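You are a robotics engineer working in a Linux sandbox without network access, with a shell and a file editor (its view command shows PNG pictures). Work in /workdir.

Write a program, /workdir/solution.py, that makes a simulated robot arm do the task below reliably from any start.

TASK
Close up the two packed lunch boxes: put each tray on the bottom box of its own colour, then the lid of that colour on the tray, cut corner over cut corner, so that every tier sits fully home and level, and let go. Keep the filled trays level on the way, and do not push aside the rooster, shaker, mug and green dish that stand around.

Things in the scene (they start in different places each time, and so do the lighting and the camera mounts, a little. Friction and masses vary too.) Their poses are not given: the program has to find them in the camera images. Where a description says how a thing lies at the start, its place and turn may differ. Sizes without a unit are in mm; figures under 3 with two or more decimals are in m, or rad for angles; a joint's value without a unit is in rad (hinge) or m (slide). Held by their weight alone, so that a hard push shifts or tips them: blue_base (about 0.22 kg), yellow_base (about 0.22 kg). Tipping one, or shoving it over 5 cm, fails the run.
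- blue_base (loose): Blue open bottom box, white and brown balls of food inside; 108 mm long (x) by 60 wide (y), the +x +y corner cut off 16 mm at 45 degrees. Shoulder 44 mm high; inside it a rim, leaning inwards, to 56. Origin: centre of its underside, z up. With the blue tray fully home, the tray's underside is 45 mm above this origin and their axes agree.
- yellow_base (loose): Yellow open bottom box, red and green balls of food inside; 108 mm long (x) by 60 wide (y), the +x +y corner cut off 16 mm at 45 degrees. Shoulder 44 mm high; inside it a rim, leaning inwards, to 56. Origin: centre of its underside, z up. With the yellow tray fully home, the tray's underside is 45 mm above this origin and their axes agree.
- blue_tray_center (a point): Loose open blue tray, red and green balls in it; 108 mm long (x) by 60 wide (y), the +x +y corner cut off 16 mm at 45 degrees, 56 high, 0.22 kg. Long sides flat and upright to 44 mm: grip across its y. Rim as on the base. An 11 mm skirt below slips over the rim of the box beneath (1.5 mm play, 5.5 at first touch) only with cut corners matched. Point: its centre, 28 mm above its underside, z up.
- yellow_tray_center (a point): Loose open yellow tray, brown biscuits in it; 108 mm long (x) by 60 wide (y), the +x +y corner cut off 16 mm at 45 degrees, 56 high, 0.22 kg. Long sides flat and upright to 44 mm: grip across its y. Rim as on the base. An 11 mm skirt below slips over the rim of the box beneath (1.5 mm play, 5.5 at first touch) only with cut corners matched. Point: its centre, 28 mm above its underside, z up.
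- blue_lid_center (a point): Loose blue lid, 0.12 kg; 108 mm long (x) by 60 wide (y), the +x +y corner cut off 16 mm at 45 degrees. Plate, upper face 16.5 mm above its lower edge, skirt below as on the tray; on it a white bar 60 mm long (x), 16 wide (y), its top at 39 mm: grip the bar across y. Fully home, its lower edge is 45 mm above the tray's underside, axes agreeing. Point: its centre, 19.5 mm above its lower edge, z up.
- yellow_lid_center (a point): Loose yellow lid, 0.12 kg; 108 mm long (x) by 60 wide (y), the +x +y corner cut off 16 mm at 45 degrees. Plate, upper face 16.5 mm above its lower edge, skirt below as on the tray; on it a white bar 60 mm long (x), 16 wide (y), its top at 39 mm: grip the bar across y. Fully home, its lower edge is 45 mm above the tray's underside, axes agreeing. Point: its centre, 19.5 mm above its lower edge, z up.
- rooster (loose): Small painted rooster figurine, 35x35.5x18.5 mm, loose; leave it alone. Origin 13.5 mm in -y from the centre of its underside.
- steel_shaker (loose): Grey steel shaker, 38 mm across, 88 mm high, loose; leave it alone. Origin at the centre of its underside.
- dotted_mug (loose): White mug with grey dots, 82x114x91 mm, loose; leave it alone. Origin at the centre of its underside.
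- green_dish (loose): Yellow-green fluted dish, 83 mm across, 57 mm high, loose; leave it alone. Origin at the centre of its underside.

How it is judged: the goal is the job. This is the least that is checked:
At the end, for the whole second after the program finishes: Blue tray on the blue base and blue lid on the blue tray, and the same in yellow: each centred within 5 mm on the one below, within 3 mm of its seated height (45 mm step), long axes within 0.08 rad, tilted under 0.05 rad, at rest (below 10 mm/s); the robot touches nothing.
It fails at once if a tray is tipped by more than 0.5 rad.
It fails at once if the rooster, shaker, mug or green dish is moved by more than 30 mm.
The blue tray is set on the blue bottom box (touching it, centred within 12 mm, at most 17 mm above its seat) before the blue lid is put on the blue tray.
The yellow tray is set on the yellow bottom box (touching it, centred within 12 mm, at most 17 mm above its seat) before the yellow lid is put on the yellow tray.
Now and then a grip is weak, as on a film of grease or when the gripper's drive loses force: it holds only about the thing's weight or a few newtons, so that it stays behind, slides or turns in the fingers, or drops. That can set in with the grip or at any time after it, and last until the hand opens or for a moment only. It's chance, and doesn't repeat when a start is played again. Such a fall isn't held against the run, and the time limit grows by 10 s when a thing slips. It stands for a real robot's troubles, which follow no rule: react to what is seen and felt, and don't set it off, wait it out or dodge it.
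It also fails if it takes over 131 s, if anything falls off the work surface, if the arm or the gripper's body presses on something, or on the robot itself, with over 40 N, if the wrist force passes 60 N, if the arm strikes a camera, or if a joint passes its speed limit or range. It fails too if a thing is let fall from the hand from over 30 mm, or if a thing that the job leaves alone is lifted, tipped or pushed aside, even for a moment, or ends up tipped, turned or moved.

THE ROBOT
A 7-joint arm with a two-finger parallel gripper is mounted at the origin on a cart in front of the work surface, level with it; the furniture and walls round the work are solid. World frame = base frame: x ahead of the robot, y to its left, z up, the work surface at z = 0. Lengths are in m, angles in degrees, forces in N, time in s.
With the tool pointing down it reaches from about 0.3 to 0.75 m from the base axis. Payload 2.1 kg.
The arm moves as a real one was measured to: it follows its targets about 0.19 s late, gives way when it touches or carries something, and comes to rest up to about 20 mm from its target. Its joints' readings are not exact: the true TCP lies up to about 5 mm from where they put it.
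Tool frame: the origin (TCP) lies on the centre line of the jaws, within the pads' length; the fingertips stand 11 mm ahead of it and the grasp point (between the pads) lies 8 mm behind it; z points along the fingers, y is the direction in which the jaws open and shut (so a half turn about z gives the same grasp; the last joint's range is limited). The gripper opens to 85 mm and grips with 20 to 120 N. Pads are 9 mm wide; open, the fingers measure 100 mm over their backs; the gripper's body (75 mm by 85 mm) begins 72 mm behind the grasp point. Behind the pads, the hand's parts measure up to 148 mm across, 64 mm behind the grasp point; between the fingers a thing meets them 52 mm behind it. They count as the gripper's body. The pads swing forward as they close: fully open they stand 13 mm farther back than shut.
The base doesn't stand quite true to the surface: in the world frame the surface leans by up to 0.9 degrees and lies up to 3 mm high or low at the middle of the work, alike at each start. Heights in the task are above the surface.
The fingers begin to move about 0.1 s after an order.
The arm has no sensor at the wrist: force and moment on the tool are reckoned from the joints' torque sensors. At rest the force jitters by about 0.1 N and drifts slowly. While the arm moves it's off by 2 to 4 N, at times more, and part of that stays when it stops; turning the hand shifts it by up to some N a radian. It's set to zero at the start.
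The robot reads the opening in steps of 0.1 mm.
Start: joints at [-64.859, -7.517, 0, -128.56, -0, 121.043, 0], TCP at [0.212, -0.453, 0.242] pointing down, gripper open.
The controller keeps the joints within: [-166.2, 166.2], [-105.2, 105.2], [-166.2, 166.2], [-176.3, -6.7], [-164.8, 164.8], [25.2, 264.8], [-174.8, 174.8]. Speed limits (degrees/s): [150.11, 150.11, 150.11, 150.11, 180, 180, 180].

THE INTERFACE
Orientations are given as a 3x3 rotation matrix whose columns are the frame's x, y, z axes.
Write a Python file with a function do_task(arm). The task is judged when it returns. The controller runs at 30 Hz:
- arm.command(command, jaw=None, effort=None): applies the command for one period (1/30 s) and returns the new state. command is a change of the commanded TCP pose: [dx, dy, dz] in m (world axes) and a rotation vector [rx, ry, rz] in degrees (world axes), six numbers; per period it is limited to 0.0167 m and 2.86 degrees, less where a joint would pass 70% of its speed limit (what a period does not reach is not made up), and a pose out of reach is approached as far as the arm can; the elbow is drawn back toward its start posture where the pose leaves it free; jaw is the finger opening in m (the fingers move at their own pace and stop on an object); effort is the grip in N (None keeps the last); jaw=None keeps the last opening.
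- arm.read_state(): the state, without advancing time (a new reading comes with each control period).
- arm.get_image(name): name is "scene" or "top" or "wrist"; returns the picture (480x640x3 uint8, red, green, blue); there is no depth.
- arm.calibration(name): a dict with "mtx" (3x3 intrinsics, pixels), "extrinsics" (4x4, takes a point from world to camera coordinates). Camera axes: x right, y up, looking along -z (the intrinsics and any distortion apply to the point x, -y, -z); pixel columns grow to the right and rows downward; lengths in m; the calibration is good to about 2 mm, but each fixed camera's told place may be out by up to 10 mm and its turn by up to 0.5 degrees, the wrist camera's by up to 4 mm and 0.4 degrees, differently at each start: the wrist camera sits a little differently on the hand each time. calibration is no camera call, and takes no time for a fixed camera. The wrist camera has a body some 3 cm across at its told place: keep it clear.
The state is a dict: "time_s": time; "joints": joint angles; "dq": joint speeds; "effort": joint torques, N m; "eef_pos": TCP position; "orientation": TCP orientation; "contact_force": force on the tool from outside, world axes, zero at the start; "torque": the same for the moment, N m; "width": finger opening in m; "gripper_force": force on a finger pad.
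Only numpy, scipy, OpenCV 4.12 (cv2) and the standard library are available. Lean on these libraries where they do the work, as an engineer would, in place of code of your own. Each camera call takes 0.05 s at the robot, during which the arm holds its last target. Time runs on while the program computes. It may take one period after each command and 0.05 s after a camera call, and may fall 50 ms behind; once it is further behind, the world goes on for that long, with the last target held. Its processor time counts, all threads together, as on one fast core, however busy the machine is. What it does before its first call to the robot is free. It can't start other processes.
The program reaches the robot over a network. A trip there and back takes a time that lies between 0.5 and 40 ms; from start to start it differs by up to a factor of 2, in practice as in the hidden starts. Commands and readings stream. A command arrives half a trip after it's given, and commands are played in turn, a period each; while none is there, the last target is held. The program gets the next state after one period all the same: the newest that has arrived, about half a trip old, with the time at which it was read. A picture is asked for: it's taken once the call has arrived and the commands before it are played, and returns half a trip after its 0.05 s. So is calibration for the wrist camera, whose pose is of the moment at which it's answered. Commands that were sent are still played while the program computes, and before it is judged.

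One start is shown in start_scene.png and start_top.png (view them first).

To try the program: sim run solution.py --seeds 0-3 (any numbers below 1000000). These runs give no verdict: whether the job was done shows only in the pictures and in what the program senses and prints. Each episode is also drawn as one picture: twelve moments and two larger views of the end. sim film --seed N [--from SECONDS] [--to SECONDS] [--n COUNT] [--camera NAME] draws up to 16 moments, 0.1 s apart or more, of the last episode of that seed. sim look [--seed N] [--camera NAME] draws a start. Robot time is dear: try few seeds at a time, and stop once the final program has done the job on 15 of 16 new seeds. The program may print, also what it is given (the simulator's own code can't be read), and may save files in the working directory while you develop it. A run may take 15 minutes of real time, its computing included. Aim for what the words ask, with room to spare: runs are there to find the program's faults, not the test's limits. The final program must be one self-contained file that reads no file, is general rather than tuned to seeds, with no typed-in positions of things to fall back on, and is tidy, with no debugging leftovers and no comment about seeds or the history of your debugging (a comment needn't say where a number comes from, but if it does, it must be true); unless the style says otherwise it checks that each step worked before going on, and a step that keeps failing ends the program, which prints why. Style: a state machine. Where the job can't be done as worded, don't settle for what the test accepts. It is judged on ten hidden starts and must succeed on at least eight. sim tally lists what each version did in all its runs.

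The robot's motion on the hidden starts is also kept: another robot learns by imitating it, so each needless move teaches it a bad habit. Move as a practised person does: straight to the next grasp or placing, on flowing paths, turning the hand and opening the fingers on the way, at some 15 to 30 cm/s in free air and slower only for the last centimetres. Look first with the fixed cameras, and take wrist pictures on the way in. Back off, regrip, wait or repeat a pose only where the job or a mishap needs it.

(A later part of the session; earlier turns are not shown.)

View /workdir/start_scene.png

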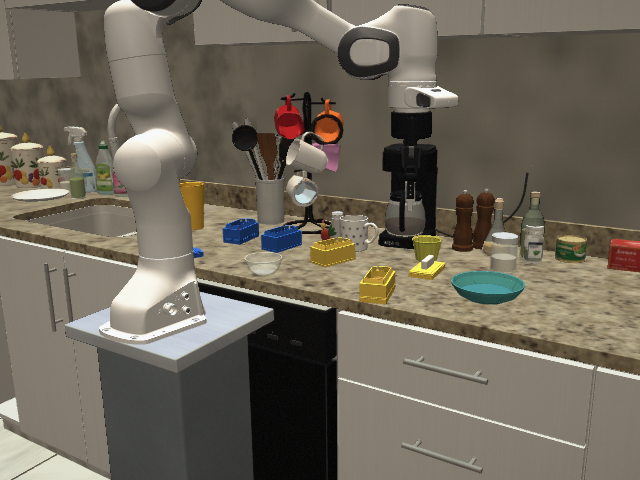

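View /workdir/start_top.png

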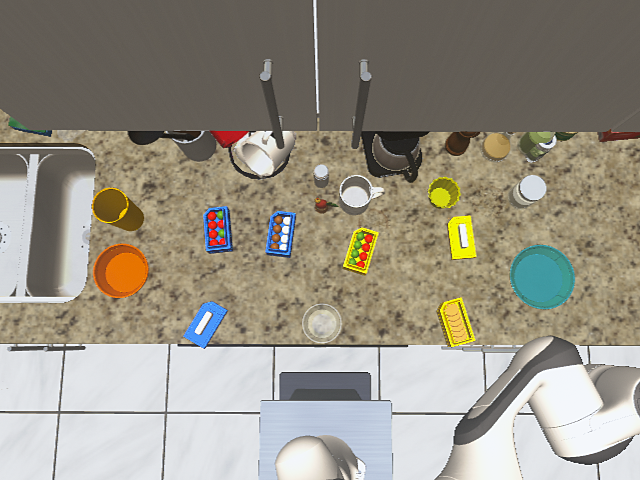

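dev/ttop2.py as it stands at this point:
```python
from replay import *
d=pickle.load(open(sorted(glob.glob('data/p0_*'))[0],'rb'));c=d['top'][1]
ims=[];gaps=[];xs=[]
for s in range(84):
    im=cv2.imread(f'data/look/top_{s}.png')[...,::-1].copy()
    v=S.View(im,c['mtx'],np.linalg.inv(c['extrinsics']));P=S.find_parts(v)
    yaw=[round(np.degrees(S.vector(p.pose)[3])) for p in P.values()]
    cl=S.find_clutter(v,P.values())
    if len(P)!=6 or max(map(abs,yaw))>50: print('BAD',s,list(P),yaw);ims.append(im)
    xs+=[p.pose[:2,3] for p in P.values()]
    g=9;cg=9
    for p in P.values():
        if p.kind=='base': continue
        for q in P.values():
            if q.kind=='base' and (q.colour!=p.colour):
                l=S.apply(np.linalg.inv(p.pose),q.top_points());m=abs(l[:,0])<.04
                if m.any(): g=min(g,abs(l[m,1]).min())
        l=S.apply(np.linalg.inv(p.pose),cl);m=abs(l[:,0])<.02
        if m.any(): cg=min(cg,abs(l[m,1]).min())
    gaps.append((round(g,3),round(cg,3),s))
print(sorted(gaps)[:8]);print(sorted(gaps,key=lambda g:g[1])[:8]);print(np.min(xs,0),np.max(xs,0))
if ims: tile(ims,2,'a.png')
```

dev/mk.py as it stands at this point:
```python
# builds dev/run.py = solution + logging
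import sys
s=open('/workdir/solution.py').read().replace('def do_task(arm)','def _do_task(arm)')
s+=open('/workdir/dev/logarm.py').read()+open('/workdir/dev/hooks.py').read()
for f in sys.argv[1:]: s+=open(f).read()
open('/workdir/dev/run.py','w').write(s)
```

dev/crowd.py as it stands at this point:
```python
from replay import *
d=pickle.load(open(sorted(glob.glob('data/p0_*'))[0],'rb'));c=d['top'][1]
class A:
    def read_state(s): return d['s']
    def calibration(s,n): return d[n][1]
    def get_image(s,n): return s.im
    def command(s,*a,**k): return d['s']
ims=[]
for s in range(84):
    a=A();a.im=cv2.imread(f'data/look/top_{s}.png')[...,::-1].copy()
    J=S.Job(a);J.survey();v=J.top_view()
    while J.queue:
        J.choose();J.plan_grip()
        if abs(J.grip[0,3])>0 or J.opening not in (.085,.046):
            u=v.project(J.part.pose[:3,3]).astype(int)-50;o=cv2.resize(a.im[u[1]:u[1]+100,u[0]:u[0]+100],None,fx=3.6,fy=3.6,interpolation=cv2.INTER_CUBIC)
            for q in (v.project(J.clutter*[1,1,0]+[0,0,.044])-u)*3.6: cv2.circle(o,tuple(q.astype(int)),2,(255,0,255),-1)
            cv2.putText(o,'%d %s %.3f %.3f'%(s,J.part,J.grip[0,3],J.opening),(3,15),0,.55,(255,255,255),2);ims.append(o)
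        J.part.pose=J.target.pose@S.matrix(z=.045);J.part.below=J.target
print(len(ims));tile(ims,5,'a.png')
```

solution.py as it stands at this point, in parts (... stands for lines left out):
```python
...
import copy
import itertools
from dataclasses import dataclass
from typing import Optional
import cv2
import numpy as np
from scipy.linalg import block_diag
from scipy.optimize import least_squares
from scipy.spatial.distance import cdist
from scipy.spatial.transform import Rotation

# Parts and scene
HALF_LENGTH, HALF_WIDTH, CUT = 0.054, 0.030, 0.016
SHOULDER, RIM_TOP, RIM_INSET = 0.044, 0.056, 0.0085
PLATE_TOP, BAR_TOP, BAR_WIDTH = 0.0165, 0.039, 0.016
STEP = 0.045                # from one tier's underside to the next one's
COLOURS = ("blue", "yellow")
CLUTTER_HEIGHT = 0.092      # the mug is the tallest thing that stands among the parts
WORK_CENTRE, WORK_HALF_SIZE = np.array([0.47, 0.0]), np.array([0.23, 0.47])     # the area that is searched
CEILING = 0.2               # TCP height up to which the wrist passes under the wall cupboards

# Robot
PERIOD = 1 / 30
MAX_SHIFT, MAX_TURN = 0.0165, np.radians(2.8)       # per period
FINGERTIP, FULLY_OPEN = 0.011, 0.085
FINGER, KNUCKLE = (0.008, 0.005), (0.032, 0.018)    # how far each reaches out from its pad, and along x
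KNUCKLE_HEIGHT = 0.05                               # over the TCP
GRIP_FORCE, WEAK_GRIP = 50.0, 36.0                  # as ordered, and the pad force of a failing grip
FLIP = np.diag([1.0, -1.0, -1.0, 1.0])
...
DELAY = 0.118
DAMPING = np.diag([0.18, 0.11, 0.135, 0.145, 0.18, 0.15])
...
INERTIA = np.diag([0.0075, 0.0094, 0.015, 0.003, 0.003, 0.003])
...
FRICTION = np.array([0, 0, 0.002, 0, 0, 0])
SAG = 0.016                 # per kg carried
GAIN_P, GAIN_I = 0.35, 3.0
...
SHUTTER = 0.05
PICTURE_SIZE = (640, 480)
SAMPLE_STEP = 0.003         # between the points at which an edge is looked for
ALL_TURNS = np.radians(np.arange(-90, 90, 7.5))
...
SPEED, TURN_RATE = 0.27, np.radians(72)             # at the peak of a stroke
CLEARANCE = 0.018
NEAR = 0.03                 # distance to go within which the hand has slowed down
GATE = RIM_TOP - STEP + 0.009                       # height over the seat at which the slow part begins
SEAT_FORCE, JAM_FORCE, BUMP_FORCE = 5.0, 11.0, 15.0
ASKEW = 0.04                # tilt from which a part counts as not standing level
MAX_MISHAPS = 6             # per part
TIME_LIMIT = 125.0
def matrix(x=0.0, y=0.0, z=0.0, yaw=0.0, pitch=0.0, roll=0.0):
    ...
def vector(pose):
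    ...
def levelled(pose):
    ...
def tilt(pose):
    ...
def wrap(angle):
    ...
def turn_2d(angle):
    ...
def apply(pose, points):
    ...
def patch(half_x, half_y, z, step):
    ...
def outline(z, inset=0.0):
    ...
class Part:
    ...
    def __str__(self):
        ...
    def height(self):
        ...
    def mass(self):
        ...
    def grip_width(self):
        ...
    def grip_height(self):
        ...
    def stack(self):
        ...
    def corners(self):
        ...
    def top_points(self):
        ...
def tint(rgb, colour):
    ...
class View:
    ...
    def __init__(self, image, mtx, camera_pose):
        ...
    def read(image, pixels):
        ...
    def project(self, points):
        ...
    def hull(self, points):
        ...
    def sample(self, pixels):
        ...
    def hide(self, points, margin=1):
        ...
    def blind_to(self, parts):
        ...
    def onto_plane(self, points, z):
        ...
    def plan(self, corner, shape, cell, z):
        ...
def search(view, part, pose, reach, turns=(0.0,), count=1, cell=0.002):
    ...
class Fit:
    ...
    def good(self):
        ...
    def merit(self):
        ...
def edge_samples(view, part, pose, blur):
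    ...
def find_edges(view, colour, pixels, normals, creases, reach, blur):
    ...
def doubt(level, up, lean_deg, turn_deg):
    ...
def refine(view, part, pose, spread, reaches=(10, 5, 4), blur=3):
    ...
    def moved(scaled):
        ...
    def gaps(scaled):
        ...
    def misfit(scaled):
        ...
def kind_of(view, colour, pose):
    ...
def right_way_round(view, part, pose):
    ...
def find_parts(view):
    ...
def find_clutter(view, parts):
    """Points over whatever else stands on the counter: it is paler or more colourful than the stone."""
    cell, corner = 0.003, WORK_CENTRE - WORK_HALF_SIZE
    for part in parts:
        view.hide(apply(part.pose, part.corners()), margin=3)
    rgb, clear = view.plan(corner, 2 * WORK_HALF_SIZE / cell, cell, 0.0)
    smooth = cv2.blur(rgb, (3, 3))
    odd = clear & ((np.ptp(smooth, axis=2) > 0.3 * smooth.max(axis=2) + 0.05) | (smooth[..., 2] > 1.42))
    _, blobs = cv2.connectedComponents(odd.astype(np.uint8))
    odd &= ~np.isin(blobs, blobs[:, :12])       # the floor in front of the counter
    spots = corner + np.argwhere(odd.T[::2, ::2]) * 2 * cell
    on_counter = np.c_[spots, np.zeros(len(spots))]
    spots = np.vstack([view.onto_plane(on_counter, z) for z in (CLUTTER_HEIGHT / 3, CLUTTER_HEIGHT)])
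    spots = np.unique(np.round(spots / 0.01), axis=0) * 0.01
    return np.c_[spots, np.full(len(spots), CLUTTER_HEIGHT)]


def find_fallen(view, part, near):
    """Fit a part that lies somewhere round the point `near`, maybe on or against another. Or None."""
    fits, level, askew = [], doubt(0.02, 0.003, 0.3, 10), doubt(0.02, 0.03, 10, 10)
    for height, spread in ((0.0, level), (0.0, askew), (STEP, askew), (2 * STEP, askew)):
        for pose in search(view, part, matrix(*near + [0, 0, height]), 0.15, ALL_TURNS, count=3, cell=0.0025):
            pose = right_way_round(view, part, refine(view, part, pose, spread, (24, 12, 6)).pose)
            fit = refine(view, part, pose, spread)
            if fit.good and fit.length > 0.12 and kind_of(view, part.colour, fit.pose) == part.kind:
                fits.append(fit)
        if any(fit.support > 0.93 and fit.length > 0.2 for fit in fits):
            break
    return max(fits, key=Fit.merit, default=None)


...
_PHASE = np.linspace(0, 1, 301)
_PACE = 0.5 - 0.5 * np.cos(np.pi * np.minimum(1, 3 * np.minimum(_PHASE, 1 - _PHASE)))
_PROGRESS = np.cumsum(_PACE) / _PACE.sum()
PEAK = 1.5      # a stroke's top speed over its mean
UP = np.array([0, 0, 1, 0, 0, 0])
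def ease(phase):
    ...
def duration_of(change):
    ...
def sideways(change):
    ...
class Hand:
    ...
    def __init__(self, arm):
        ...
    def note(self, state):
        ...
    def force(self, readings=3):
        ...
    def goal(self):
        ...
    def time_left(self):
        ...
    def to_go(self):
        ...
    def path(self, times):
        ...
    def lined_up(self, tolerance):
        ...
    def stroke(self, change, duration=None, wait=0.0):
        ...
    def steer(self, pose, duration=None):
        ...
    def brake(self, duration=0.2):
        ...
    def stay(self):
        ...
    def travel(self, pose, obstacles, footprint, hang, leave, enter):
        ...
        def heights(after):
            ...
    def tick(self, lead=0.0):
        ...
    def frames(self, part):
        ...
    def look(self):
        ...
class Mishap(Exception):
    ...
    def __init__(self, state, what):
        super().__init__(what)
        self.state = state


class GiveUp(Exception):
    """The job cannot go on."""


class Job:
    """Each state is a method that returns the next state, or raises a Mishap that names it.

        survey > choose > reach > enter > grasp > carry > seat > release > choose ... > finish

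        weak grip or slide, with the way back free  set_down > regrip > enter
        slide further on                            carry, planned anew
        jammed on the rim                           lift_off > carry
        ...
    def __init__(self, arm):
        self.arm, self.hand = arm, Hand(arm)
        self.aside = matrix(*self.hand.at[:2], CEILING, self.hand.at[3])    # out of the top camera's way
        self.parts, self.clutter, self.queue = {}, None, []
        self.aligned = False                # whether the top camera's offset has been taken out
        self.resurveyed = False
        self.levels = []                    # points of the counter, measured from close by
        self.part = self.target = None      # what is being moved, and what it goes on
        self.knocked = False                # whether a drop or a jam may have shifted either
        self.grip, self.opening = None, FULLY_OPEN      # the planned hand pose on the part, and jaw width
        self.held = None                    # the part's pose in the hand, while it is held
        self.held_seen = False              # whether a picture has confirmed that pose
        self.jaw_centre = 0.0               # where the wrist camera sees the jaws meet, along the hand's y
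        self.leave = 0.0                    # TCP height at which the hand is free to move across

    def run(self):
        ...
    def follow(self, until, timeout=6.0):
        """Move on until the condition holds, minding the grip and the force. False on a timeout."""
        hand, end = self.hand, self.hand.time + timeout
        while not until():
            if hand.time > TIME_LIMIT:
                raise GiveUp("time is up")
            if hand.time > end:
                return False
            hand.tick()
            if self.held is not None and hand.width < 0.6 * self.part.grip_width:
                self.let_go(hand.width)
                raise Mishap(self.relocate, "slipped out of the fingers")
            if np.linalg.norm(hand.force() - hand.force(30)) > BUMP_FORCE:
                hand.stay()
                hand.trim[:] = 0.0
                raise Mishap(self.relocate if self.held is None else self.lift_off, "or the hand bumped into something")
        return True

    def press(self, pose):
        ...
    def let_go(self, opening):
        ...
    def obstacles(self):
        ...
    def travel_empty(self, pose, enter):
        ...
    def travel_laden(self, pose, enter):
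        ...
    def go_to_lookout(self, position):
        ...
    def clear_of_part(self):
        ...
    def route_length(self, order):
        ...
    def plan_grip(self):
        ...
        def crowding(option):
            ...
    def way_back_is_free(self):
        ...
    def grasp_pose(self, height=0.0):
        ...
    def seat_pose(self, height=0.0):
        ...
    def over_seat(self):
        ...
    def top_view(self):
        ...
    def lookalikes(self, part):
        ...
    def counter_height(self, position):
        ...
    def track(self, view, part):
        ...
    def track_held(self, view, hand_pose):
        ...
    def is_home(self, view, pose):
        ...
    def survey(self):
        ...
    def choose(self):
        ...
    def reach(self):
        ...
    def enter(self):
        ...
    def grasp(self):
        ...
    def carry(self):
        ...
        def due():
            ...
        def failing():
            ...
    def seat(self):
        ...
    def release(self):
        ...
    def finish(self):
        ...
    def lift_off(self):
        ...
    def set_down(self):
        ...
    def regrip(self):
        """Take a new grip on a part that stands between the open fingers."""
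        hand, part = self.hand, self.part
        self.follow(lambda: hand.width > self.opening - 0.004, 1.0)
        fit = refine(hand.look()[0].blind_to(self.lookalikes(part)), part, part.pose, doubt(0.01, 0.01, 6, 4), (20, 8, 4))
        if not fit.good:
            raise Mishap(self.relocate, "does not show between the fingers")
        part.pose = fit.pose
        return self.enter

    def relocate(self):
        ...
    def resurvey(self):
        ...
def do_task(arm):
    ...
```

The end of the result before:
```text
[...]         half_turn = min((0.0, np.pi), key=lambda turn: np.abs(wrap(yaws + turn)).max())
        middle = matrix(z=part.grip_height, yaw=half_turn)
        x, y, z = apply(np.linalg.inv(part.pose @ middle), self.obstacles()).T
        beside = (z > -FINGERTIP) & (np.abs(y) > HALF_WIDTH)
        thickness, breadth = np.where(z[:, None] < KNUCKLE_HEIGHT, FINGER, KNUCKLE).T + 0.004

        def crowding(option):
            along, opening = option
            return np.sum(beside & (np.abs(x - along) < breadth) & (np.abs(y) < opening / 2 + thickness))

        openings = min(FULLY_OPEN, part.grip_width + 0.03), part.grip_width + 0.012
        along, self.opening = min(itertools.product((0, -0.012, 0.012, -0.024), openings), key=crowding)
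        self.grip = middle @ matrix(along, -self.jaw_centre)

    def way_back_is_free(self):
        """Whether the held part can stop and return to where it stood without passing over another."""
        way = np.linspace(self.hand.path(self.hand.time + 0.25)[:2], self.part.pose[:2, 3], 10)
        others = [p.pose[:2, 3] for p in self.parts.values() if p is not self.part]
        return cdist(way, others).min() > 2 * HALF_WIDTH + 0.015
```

```bash
cd /workdir && cp solution.py dev/v2.py && python3 - <<'E'
s=open('solution.py').read()
s=s.replace('''CLUTTER_HEIGHT = 0.092      # the mug is the tallest thing that stands among the parts
''','''PALE_HEIGHT, COLOURED_HEIGHT = 0.092, 0.068      # room for the mug and shaker, and for the dishes
''')
old=s[s.index("    odd = clear & ((np.ptp"):s.index("def find_fallen")]
new='''    coloured, pale = np.ptp(smooth, axis=2) > 0.3 * smooth.max(axis=2) + 0.05, smooth[..., 2] > 1.42
    _, blobs = cv2.connectedComponents((clear & (coloured | pale)).astype(np.uint8))
    standing = clear & ~np.isin(blobs, blobs[:, :12])       # not the floor in front of the counter
    points = []
    for mask, height in ((coloured, COLOURED_HEIGHT), (pale & ~coloured, PALE_HEIGHT)):
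        spots = corner + np.argwhere((standing & mask).T[::2, ::2]) * 2 * cell
        for z in (0.4 * height, 0.9 * height):
            raised = view.onto_plane(np.c_[spots, np.zeros(len(spots))], z)
            points.append(np.c_[np.round(raised / 0.01) * 0.01, np.full(len(spots), height)])
    return np.unique(np.vstack(points), axis=0)


'''
s=s.replace(old,new)
open('solution.py','w').write(s)
E
cd dev && sed -n 1,30p replay.py; cd /workdir && PYTHONPATH=dev python3 dev/crowd.py && PYTHONPATH=dev python3 dev/ttop2.py
```

View /workdir/start_scene.png

```text
from util import *
import sys,time; sys.path.insert(0,'/workdir')
import solution as S
cv2.setNumThreads(1)
def hand(s):
    T=np.eye(4);T[:3,:3]=s['orientation'];T[:3,3]=s['eef_pos'];return T@S.FLIP
def frames(L):
    "yields dict(t,state,view maker,fits)"
    cw=[e for e in L if e[0]=='cal' and e[1]=='wrist'][0];mount=np.linalg.inv(hand(cw[3]))@np.linalg.inv(cw[2]['extrinsics'])
    St=[e[4] for e in L if e[0] in('cmd','img')];ts=np.array([s['time_s'] for s in St]);V=np.array([S.vector(hand(s)) for s in St])
    out=[];st=None
    for e in L:
        if e[0]=='note' and e[1]=='state': st=e[2],e[4]
        if e[0]=='img' and e[1]=='wrist':
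            t=e[4]['time_s']-.05;H=S.matrix(*[np.interp(t,ts,V[:,j]) for j in range(6)])
            out.append(dict(t=t+.05,state=st[0],part=st[1],H=H,im=e[2],K=cw[2]['mtx'],cam=H@mount,w=e[4]['width'],fits=[]))
        if e[0]=='note' and e[1]=='fit' and out: out[-1]['fits'].append(e[2:])
    return out
def view(F): return S.View(F['im'],F['K'],F['cam'])
import itertools
def mview(F):
    v=view(F);half=F['w']/2
    finger = (-0.012, 0.012), (half - 0.004, half + 0.014), (-.011, 0.07)
    linkage = (-0.012, 0.03), (half, 0.074), (0.042, 0.07)
    for box, side in itertools.product((finger, linkage), (-1, 1)):
        v.hide(S.apply(F['H'], np.array(list(itertools.product(*box))) * [1, side, 1]))
    return v
def mk(n,pose,cs):
    p=S.Part(*n.split(),pose);q=p
    for _ in range(round(-cs[5,2]/.045)): q.below=S.Part('x','base',pose);q=q.below
Traceback (most recent call last):
  File "/workdir/dev/crowd.py", line 1, in <module>
    from replay import *
  File "/workdir/dev/replay.py", line 1, in <module>
    from util import *
  File "/workdir/dev/util.py", line 1, in <module>
    import pickle,glob,numpy as np,cv2,os
ModuleNotFoundError: No module named 'cv2'
```

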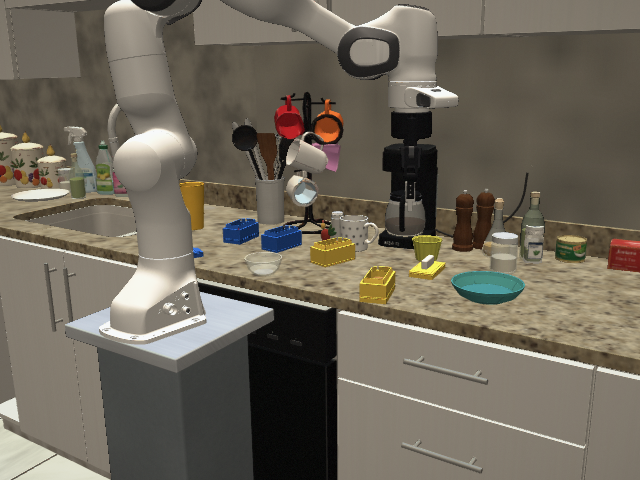

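```bash
cd /workdir && python3 dev/crowd.py && python3 dev/ttop2.py; ls data/look | head -3; ls data/look | wc -l
```

View /workdir/start_top.png

```text
1
[(np.float64(0.076), np.float64(0.163), 59), (np.float64(0.079), np.float64(0.192), 40), (np.float64(0.081), np.float64(0.121), 58), (np.float64(0.092), np.float64(0.035), 61), (np.float64(0.093), np.float64(0.108), 74), (np.float64(0.094), np.float64(0.054), 56), (np.float64(0.099), np.float64(0.134), 7), (np.float64(0.1), np.float64(0.111), 47)]
[(np.float64(0.092), np.float64(0.035), 61), (np.float64(0.123), np.float64(0.037), 36), (np.float64(0.202), np.float64(0.044), 45), (np.float64(0.153), np.float64(0.052), 23), (np.float64(0.185), np.float64(0.054), 13), (np.float64(0.094), np.float64(0.054), 56), (np.float64(0.18), np.float64(0.055), 43), (np.float64(0.106), np.float64(0.058), 28)]
[ 0.2741 -0.4041] [0.5712 0.4071]
top_0.png
top_1.png
top_10.png
84
```

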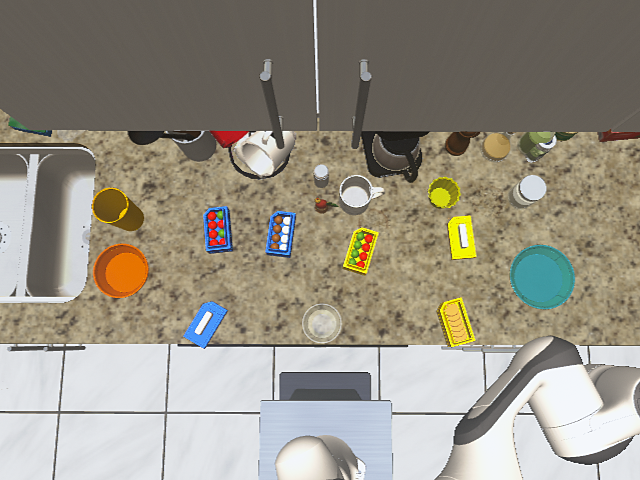

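```bash
cd /workdir && cat > dev/tumb.py <<'E'
from replay import *
d=pickle.load(open(sorted(glob.glob('data/p0_*'))[0],'rb'));c=d['top'][1]
R=[];acc=0;ims=[]
for s in range(84):
    im=cv2.imread(f'data/look/top_{s}.png')[...,::-1].copy();acc=acc+im/84.
    v=S.View(im,c['mtx'],np.linalg.inv(c['extrinsics']));P=S.find_parts(v)
    for p in P.values(): R.append((s,str(p),*p.pose[:2,3],np.degrees(S.vector(p.pose)[3])))
im=acc.astype(np.uint8).copy()
for r in R:
    u=v.project(np.array([r[2],r[3],0.]));cv2.circle(im,tuple(u.astype(int)),1,(255,0,0) if 'base' in r[1] else (0,255,0) if 'tray' in r[1] else (255,0,255),-1)
cv2.imwrite('pics/a.png',cv2.resize(im,None,fx=2,fy=2)[...,::-1])
# tumbler foot
def back(u,z):
    H=v.projection@np.array([[1,0,0],[0,1,0],[0,0,z],[0,0,1.]]);q=np.linalg.solve(H,[*u,1]);return q[:2]/q[2]
for z in(0,.1,.14,.17): print(z,back((130,216),z),back((111,205),z))
t=back((130,216),0)
print(sorted((round(np.hypot(r[2]-t[0],r[3]-t[1]),3),r[0],r[1]) for r in R)[:8])
E
python3 dev/tumb.py
```

View /workdir/pics/a.png

```text
0 [0.5968 0.4852] [0.626 0.534]
0.1 [0.5747 0.4502] [0.6017 0.4953]
0.14 [0.5659 0.4362] [0.592  0.4799]
0.17 [0.5593 0.4257] [0.5847 0.4683]
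[(np.float64(0.11), 72, 'yellow tray'), (np.float64(0.111), 4, 'yellow tray'), (np.float64(0.119), 6, 'blue lid'), (np.float64(0.128), 29, 'blue tray'), (np.float64(0.133), 83, 'yellow tray'), (np.float64(0.144), 27, 'blue tray'), (np.float64(0.144), 45, 'yellow lid'), (np.float64(0.156), 24, 'yellow lid')]
```

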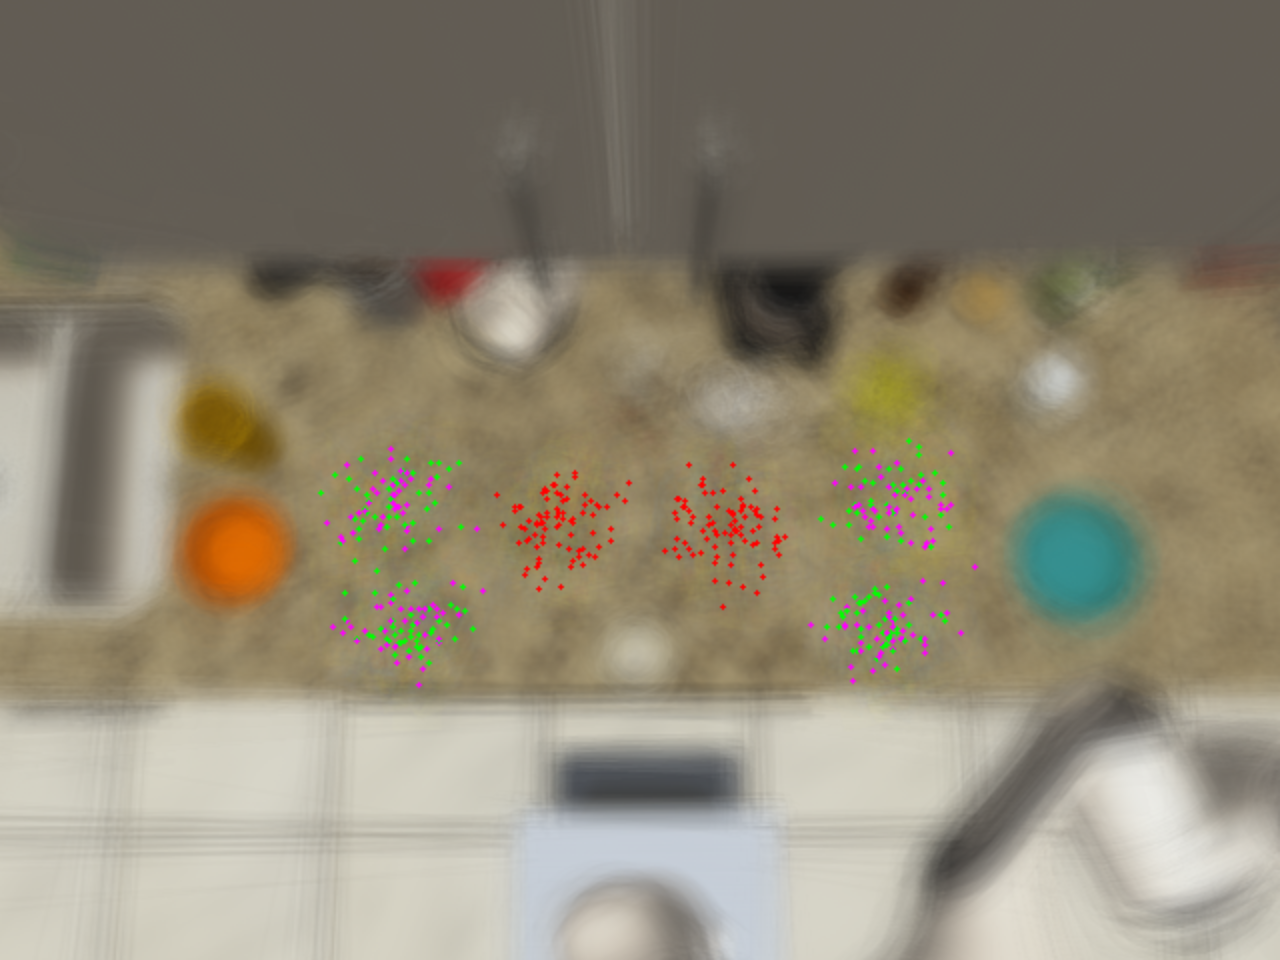

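```bash
cd /workdir && sed -e 's/if abs(J.grip\[0,3\])>0 or J.opening not in (.085,.046):/l=S.apply(np.linalg.inv(J.part.pose),J.clutter);m=abs(l[:,0])<.02\n        if m.any() and abs(l[m,1]).min()<(.07 if J.part.kind=="tray" else .05):/' dev/crowd.py > dev/crowd2.py && python3 dev/crowd2.py
```

View /workdir/pics/a.png

```text
8
```

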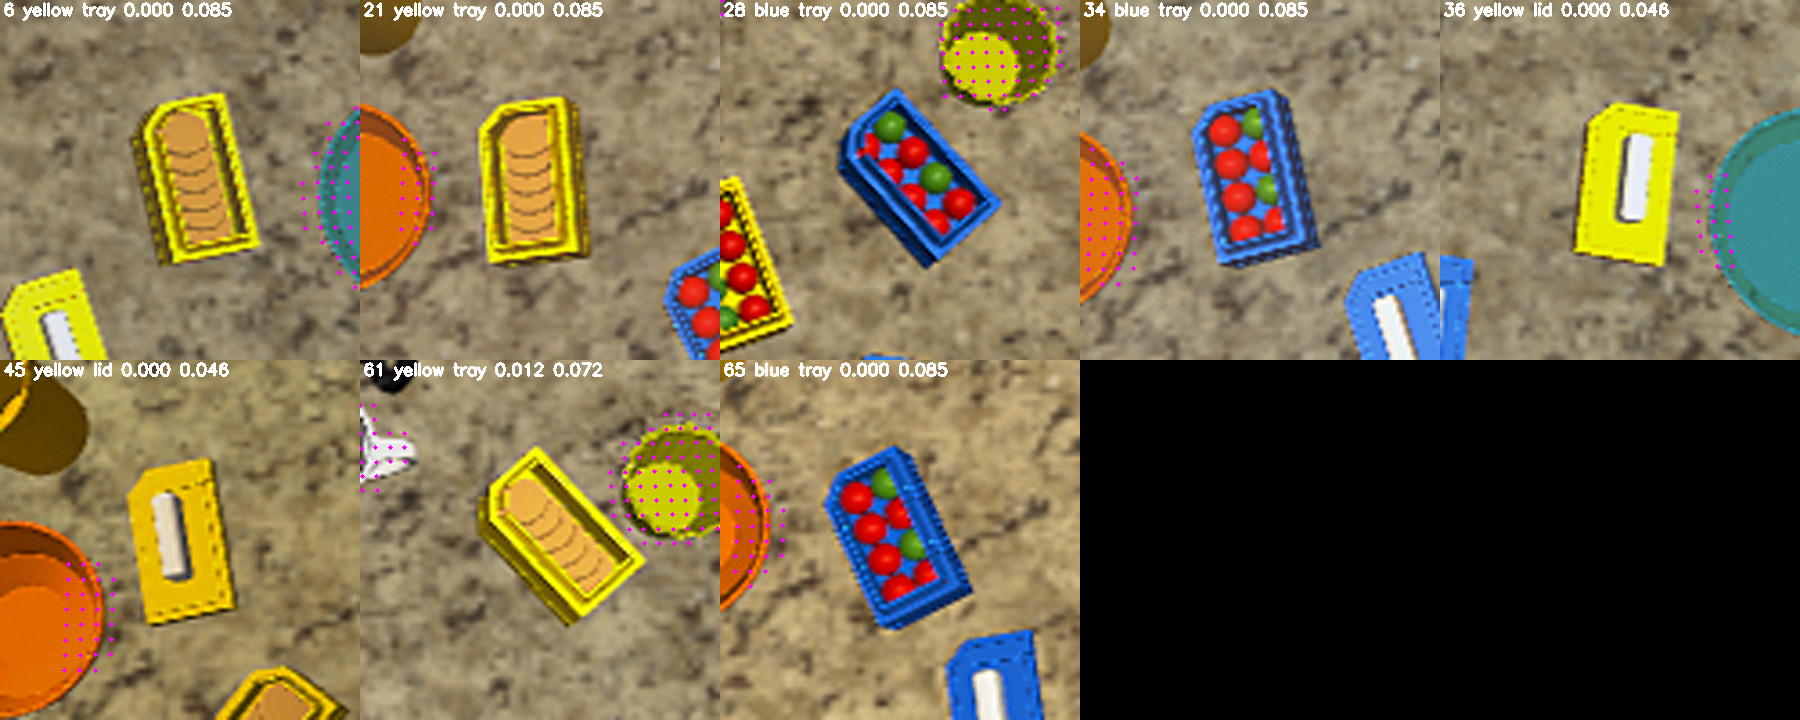

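```bash
cd /workdir && echo "KINDS=['dropseat','droplate','stayblind','dropseat']" > dev/k.py && python3 dev/mk.py dev/k.py dev/inject.py && sim run dev/run.py --seeds 21-22; python3 dev/mk.py
```

```text
seed 21: ran (35.73 s, 0.39 s of it while the program computed)
  peaks (forces smoothed over 0.04 s; joint_speed as a share of its limit): {'wrist_N': 13.53, 'joint_speed': 0.35}
  printed:
    6.5 INJECT droplate blue tray [545. 124. 113.] to_go 16
    7.4 blue tray rel [-0.4 2.0 45.5 | 0.81 -0.22 -0.54] over 1.0 dF [ 0.9 -0.6  0.7] held [-6.5 -0.7 -52.8 | 0.41 -0.16 -0.02]
    10.4 INJECT stayblind yellow tray [480. 371.  25.] to_go 518
    11.5 s: the yellow tray slipped out of the fingers
    19.0 yellow tray rel [0.7 0.0 44.3 | -0.11 0.32 -0.02] over -0.8 dF [-0.3 -0.4  5.2] held [0.4 -0.5 -22.3 | -0.00 0.16 -0.03]
    22.0 s: the yellow lid is gripped too weakly
    22.6 INJECT dropseat yellow lid [ 537. -294.   53.] to_go 1
    26.8 yellow lid rel [0.4 0.5 43.7 | 0.67 0.44 -0.41] over -1.3 dF [-1.7 -0.8  4.6] held [-2.4 -0.5 -29.1 | 0.40 0.16 -0.01]
    32.1 INJECT dropseat blue lid [548. 117. 163.] to_go 5
    32.6 s: the blue lid slipped out of the fingers
    Both lunch boxes are closed after 34.4 s.
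    LOG /workdir/data/run_18518_3774.pkl
seed 22: ran (33.23 s, 0.4 s of it while the program computed)
  peaks (forces smoothed over 0.04 s; joint_speed as a share of its limit): {'wrist_N': 18.3, 'joint_speed': 0.31}
  printed:
    4.3 INJECT dropseat blue tray [ 458. -106.  111.] to_go 5
    4.8 s: the blue tray or the hand bumped into something
    4.9 s: the blue tray or the hand bumped into something
    4.9 s: the blue tray or the hand bumped into something
    4.9 s: the blue tray or the hand bumped into something
    5.6 s: the blue tray slid 26 mm in the fingers
    7.7 blue tray rel [1.1 0.7 46.1 | -0.12 0.44 -0.66] over 0.9 dF [-2.7  0.7  5.2] held [-0.7 -0.1 -48.4 | -0.05 -0.05 -0.10]
    12.4 INJECT droplate yellow tray [481.  62. 132.] to_go 22
    13.7 yellow tray rel [3.0 -0.4 44.7 | 2.27 0.86 0.79] over 0.6 dF [-0.   1.  -0.1] held [-0.1 -0.2 -53.5 | 0.78 2.09 0.04]
    18.7 INJECT dropseat blue lid [ 465. -102.  163.] to_go 5
    20.0 blue lid rel [0.4 -0.2 43.5 | -0.27 0.76 -0.74] over -1.2 dF [-0.2  0.4 -1.2] held [0.6 -0.3 -51.2 | -0.03 -1.65 0.00]
    23.3 INJECT stayblind yellow lid [409. 279.  29.] to_go 216
    24.5 s: the yellow lid slipped out of the fingers
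    31.1 yellow lid rel [0.4 0.1 42.6 | 0.08 0.29 -0.02] over -2.8 dF [-1.9 -0.2  5.1] held [1.1 -0.2 -32.1 | 0.02 -0.20 -0.00]
    Both lunch boxes are closed after 31.9 s.
    LOG /workdir/data/run_18521_3775.pkl
seed 21 drawn, picture: /workdir/pics/film_28_21.png
seed 22 drawn, picture: /workdir/pics/film_28_22.png
2 run
```

View /workdir/pics/film_28_22.png

View /workdir/pics/film_28_21.png

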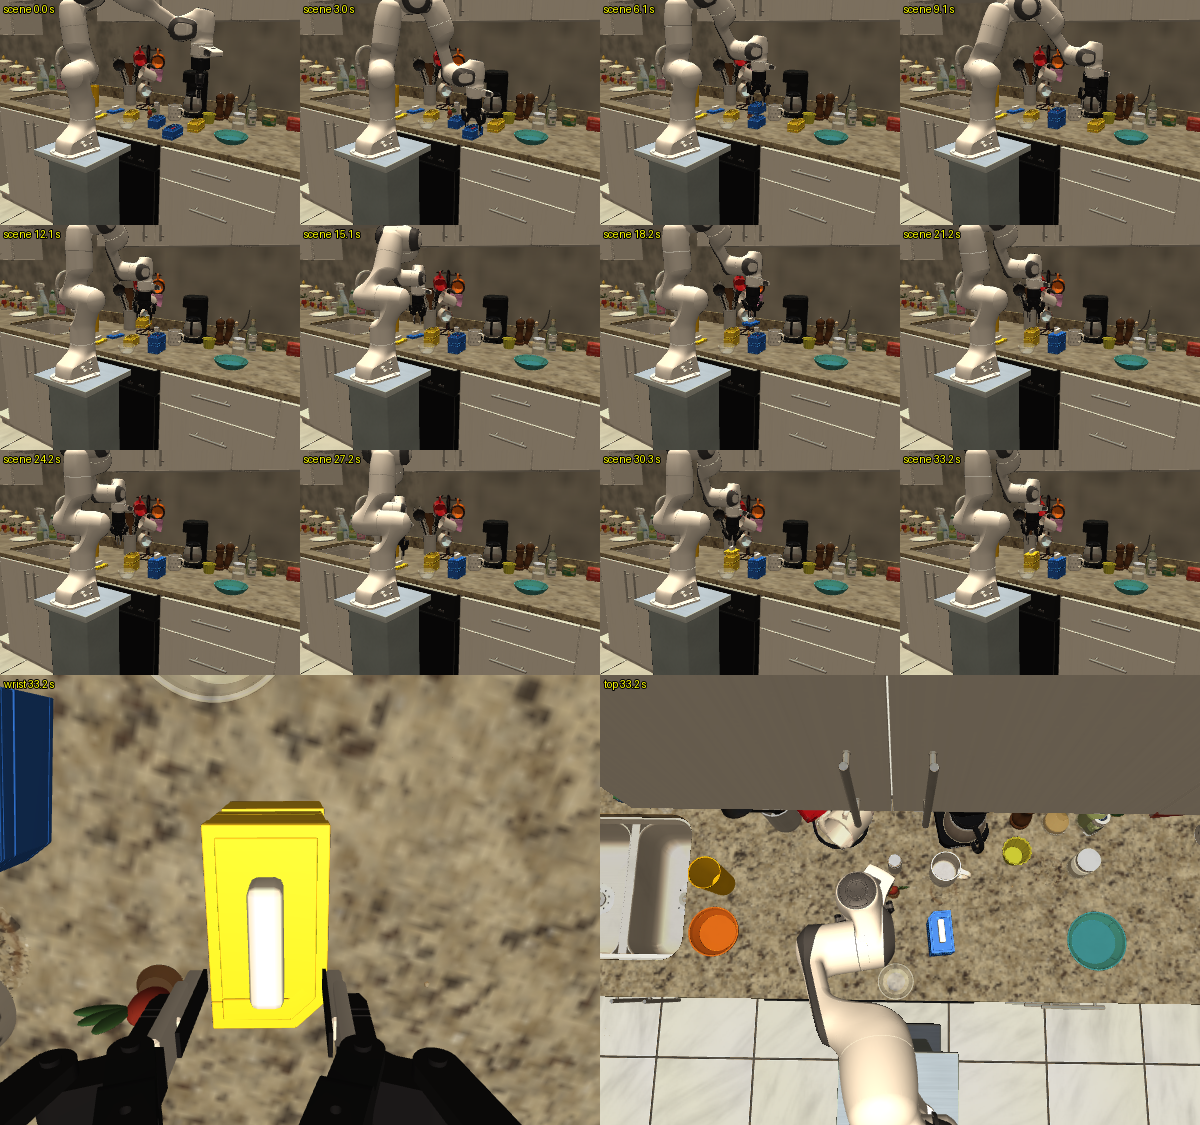

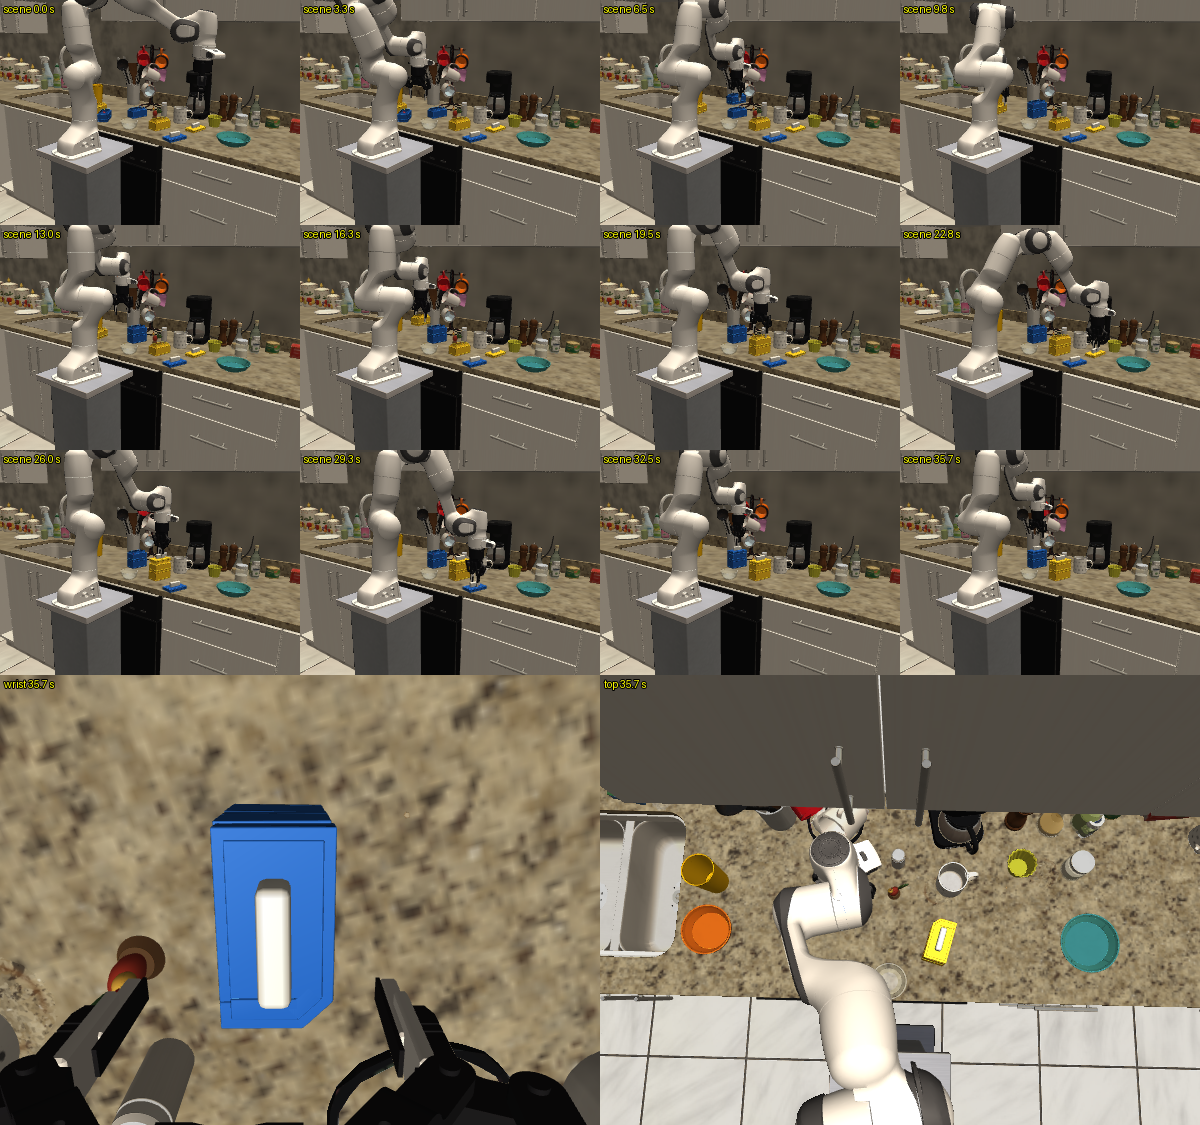

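```bash
cd /workdir && python3 - <<'E'
s=open('solution.py').read()
def rep(a,b):
    global s
    assert s.count(a)==1,a
    s=s.replace(a,b)
rep('''            if np.linalg.norm(hand.force() - hand.force(30)) > BUMP_FORCE:
                hand.stay()
                hand.trim[:] = 0.0
                raise Mishap(self.relocate if self.held is None else self.lift_off, "or the hand bumped into something")
''','''            if np.linalg.norm(hand.force() - hand.force(30)) > BUMP_FORCE and hand.time > self.clear_of_bump:
                hand.stay()
                hand.trim[:], self.clear_of_bump = 0.0, hand.time + 1.2
                state = self.relocate if self.held is None else self.lift_off
                raise Mishap(state, "or the hand bumped into something")
''')
rep('''        self.leave = 0.0                    # TCP height at which the hand is free to move across
''','''        self.leave = 0.0                    # TCP height at which the hand is free to move across
        self.clear_of_bump = 0.0            # time by which the hand has backed off from the last bump
''')
rep('''        fit = refine(hand.look()[0].blind_to(self.lookalikes(part)), part, part.pose, doubt(0.01, 0.01, 6, 4), (20, 8, 4))
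''','''        view = hand.look()[0].blind_to(self.lookalikes(part))
        fit = refine(view, part, part.pose, doubt(0.01, 0.01, 6, 4), (20, 8, 4))
''')
rep("        jammed on the rim                           lift_off > carry","        jammed on the rim, or a bump while laden    lift_off > carry")
open('solution.py','w').write(s)
E
awk 'length>120{print FILENAME": "FNR": "length}' solution.py; python3 -m pyflakes solution.py 2>&1 | head; for n in $(grep -oE '\b[A-Z][A-Z_]{2,}\b' solution.py | sort -u); do c=$(grep -cw $n solution.py); [ $c -lt 2 ] && echo unused $n; done; grep -niE 'seed|debug|open\(' solution.py; wc -l solution.py
sim run solution.py --seeds 100-103
```

```text
unused MORPH_ELLIPSE
unused TM_CCORR
unused WARP_INVERSE_MAP
1060 solution.py
seed 100: ran (31.56 s, 0.14 s of it while the program computed)
  peaks (forces smoothed over 0.04 s; joint_speed as a share of its limit): {'wrist_N': 13.25, 'joint_speed': 0.46}
  printed:
    11.8 s: the yellow tray is gripped too weakly
    Both lunch boxes are closed after 30.2 s.
seed 101: ran (30.73 s, 0.14 s of it while the program computed)
  peaks (forces smoothed over 0.04 s; joint_speed as a share of its limit): {'wrist_N': 10.84, 'joint_speed': 0.31}
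  printed:
    Both lunch boxes are closed after 29.4 s.
seed 102: ran (28.12 s, 0.15 s of it while the program computed)
  peaks (forces smoothed over 0.04 s; joint_speed as a share of its limit): {'wrist_N': 13.73, 'joint_speed': 0.38}
  printed:
    Both lunch boxes are closed after 26.8 s.
seed 103: ran (27.38 s, 0.15 s of it while the program computed)
  peaks (forces smoothed over 0.04 s; joint_speed as a share of its limit): {'wrist_N': 12.22, 'joint_speed': 0.41}
  printed:
    Both lunch boxes are closed after 26.1 s.
seed 100 drawn, picture: /workdir/pics/film_32_100.png
seed 101 drawn, picture: /workdir/pics/film_32_101.png
seed 102 drawn, picture: /workdir/pics/film_32_102.png
seed 103 drawn, picture: /workdir/pics/film_32_103.png
4 run
```

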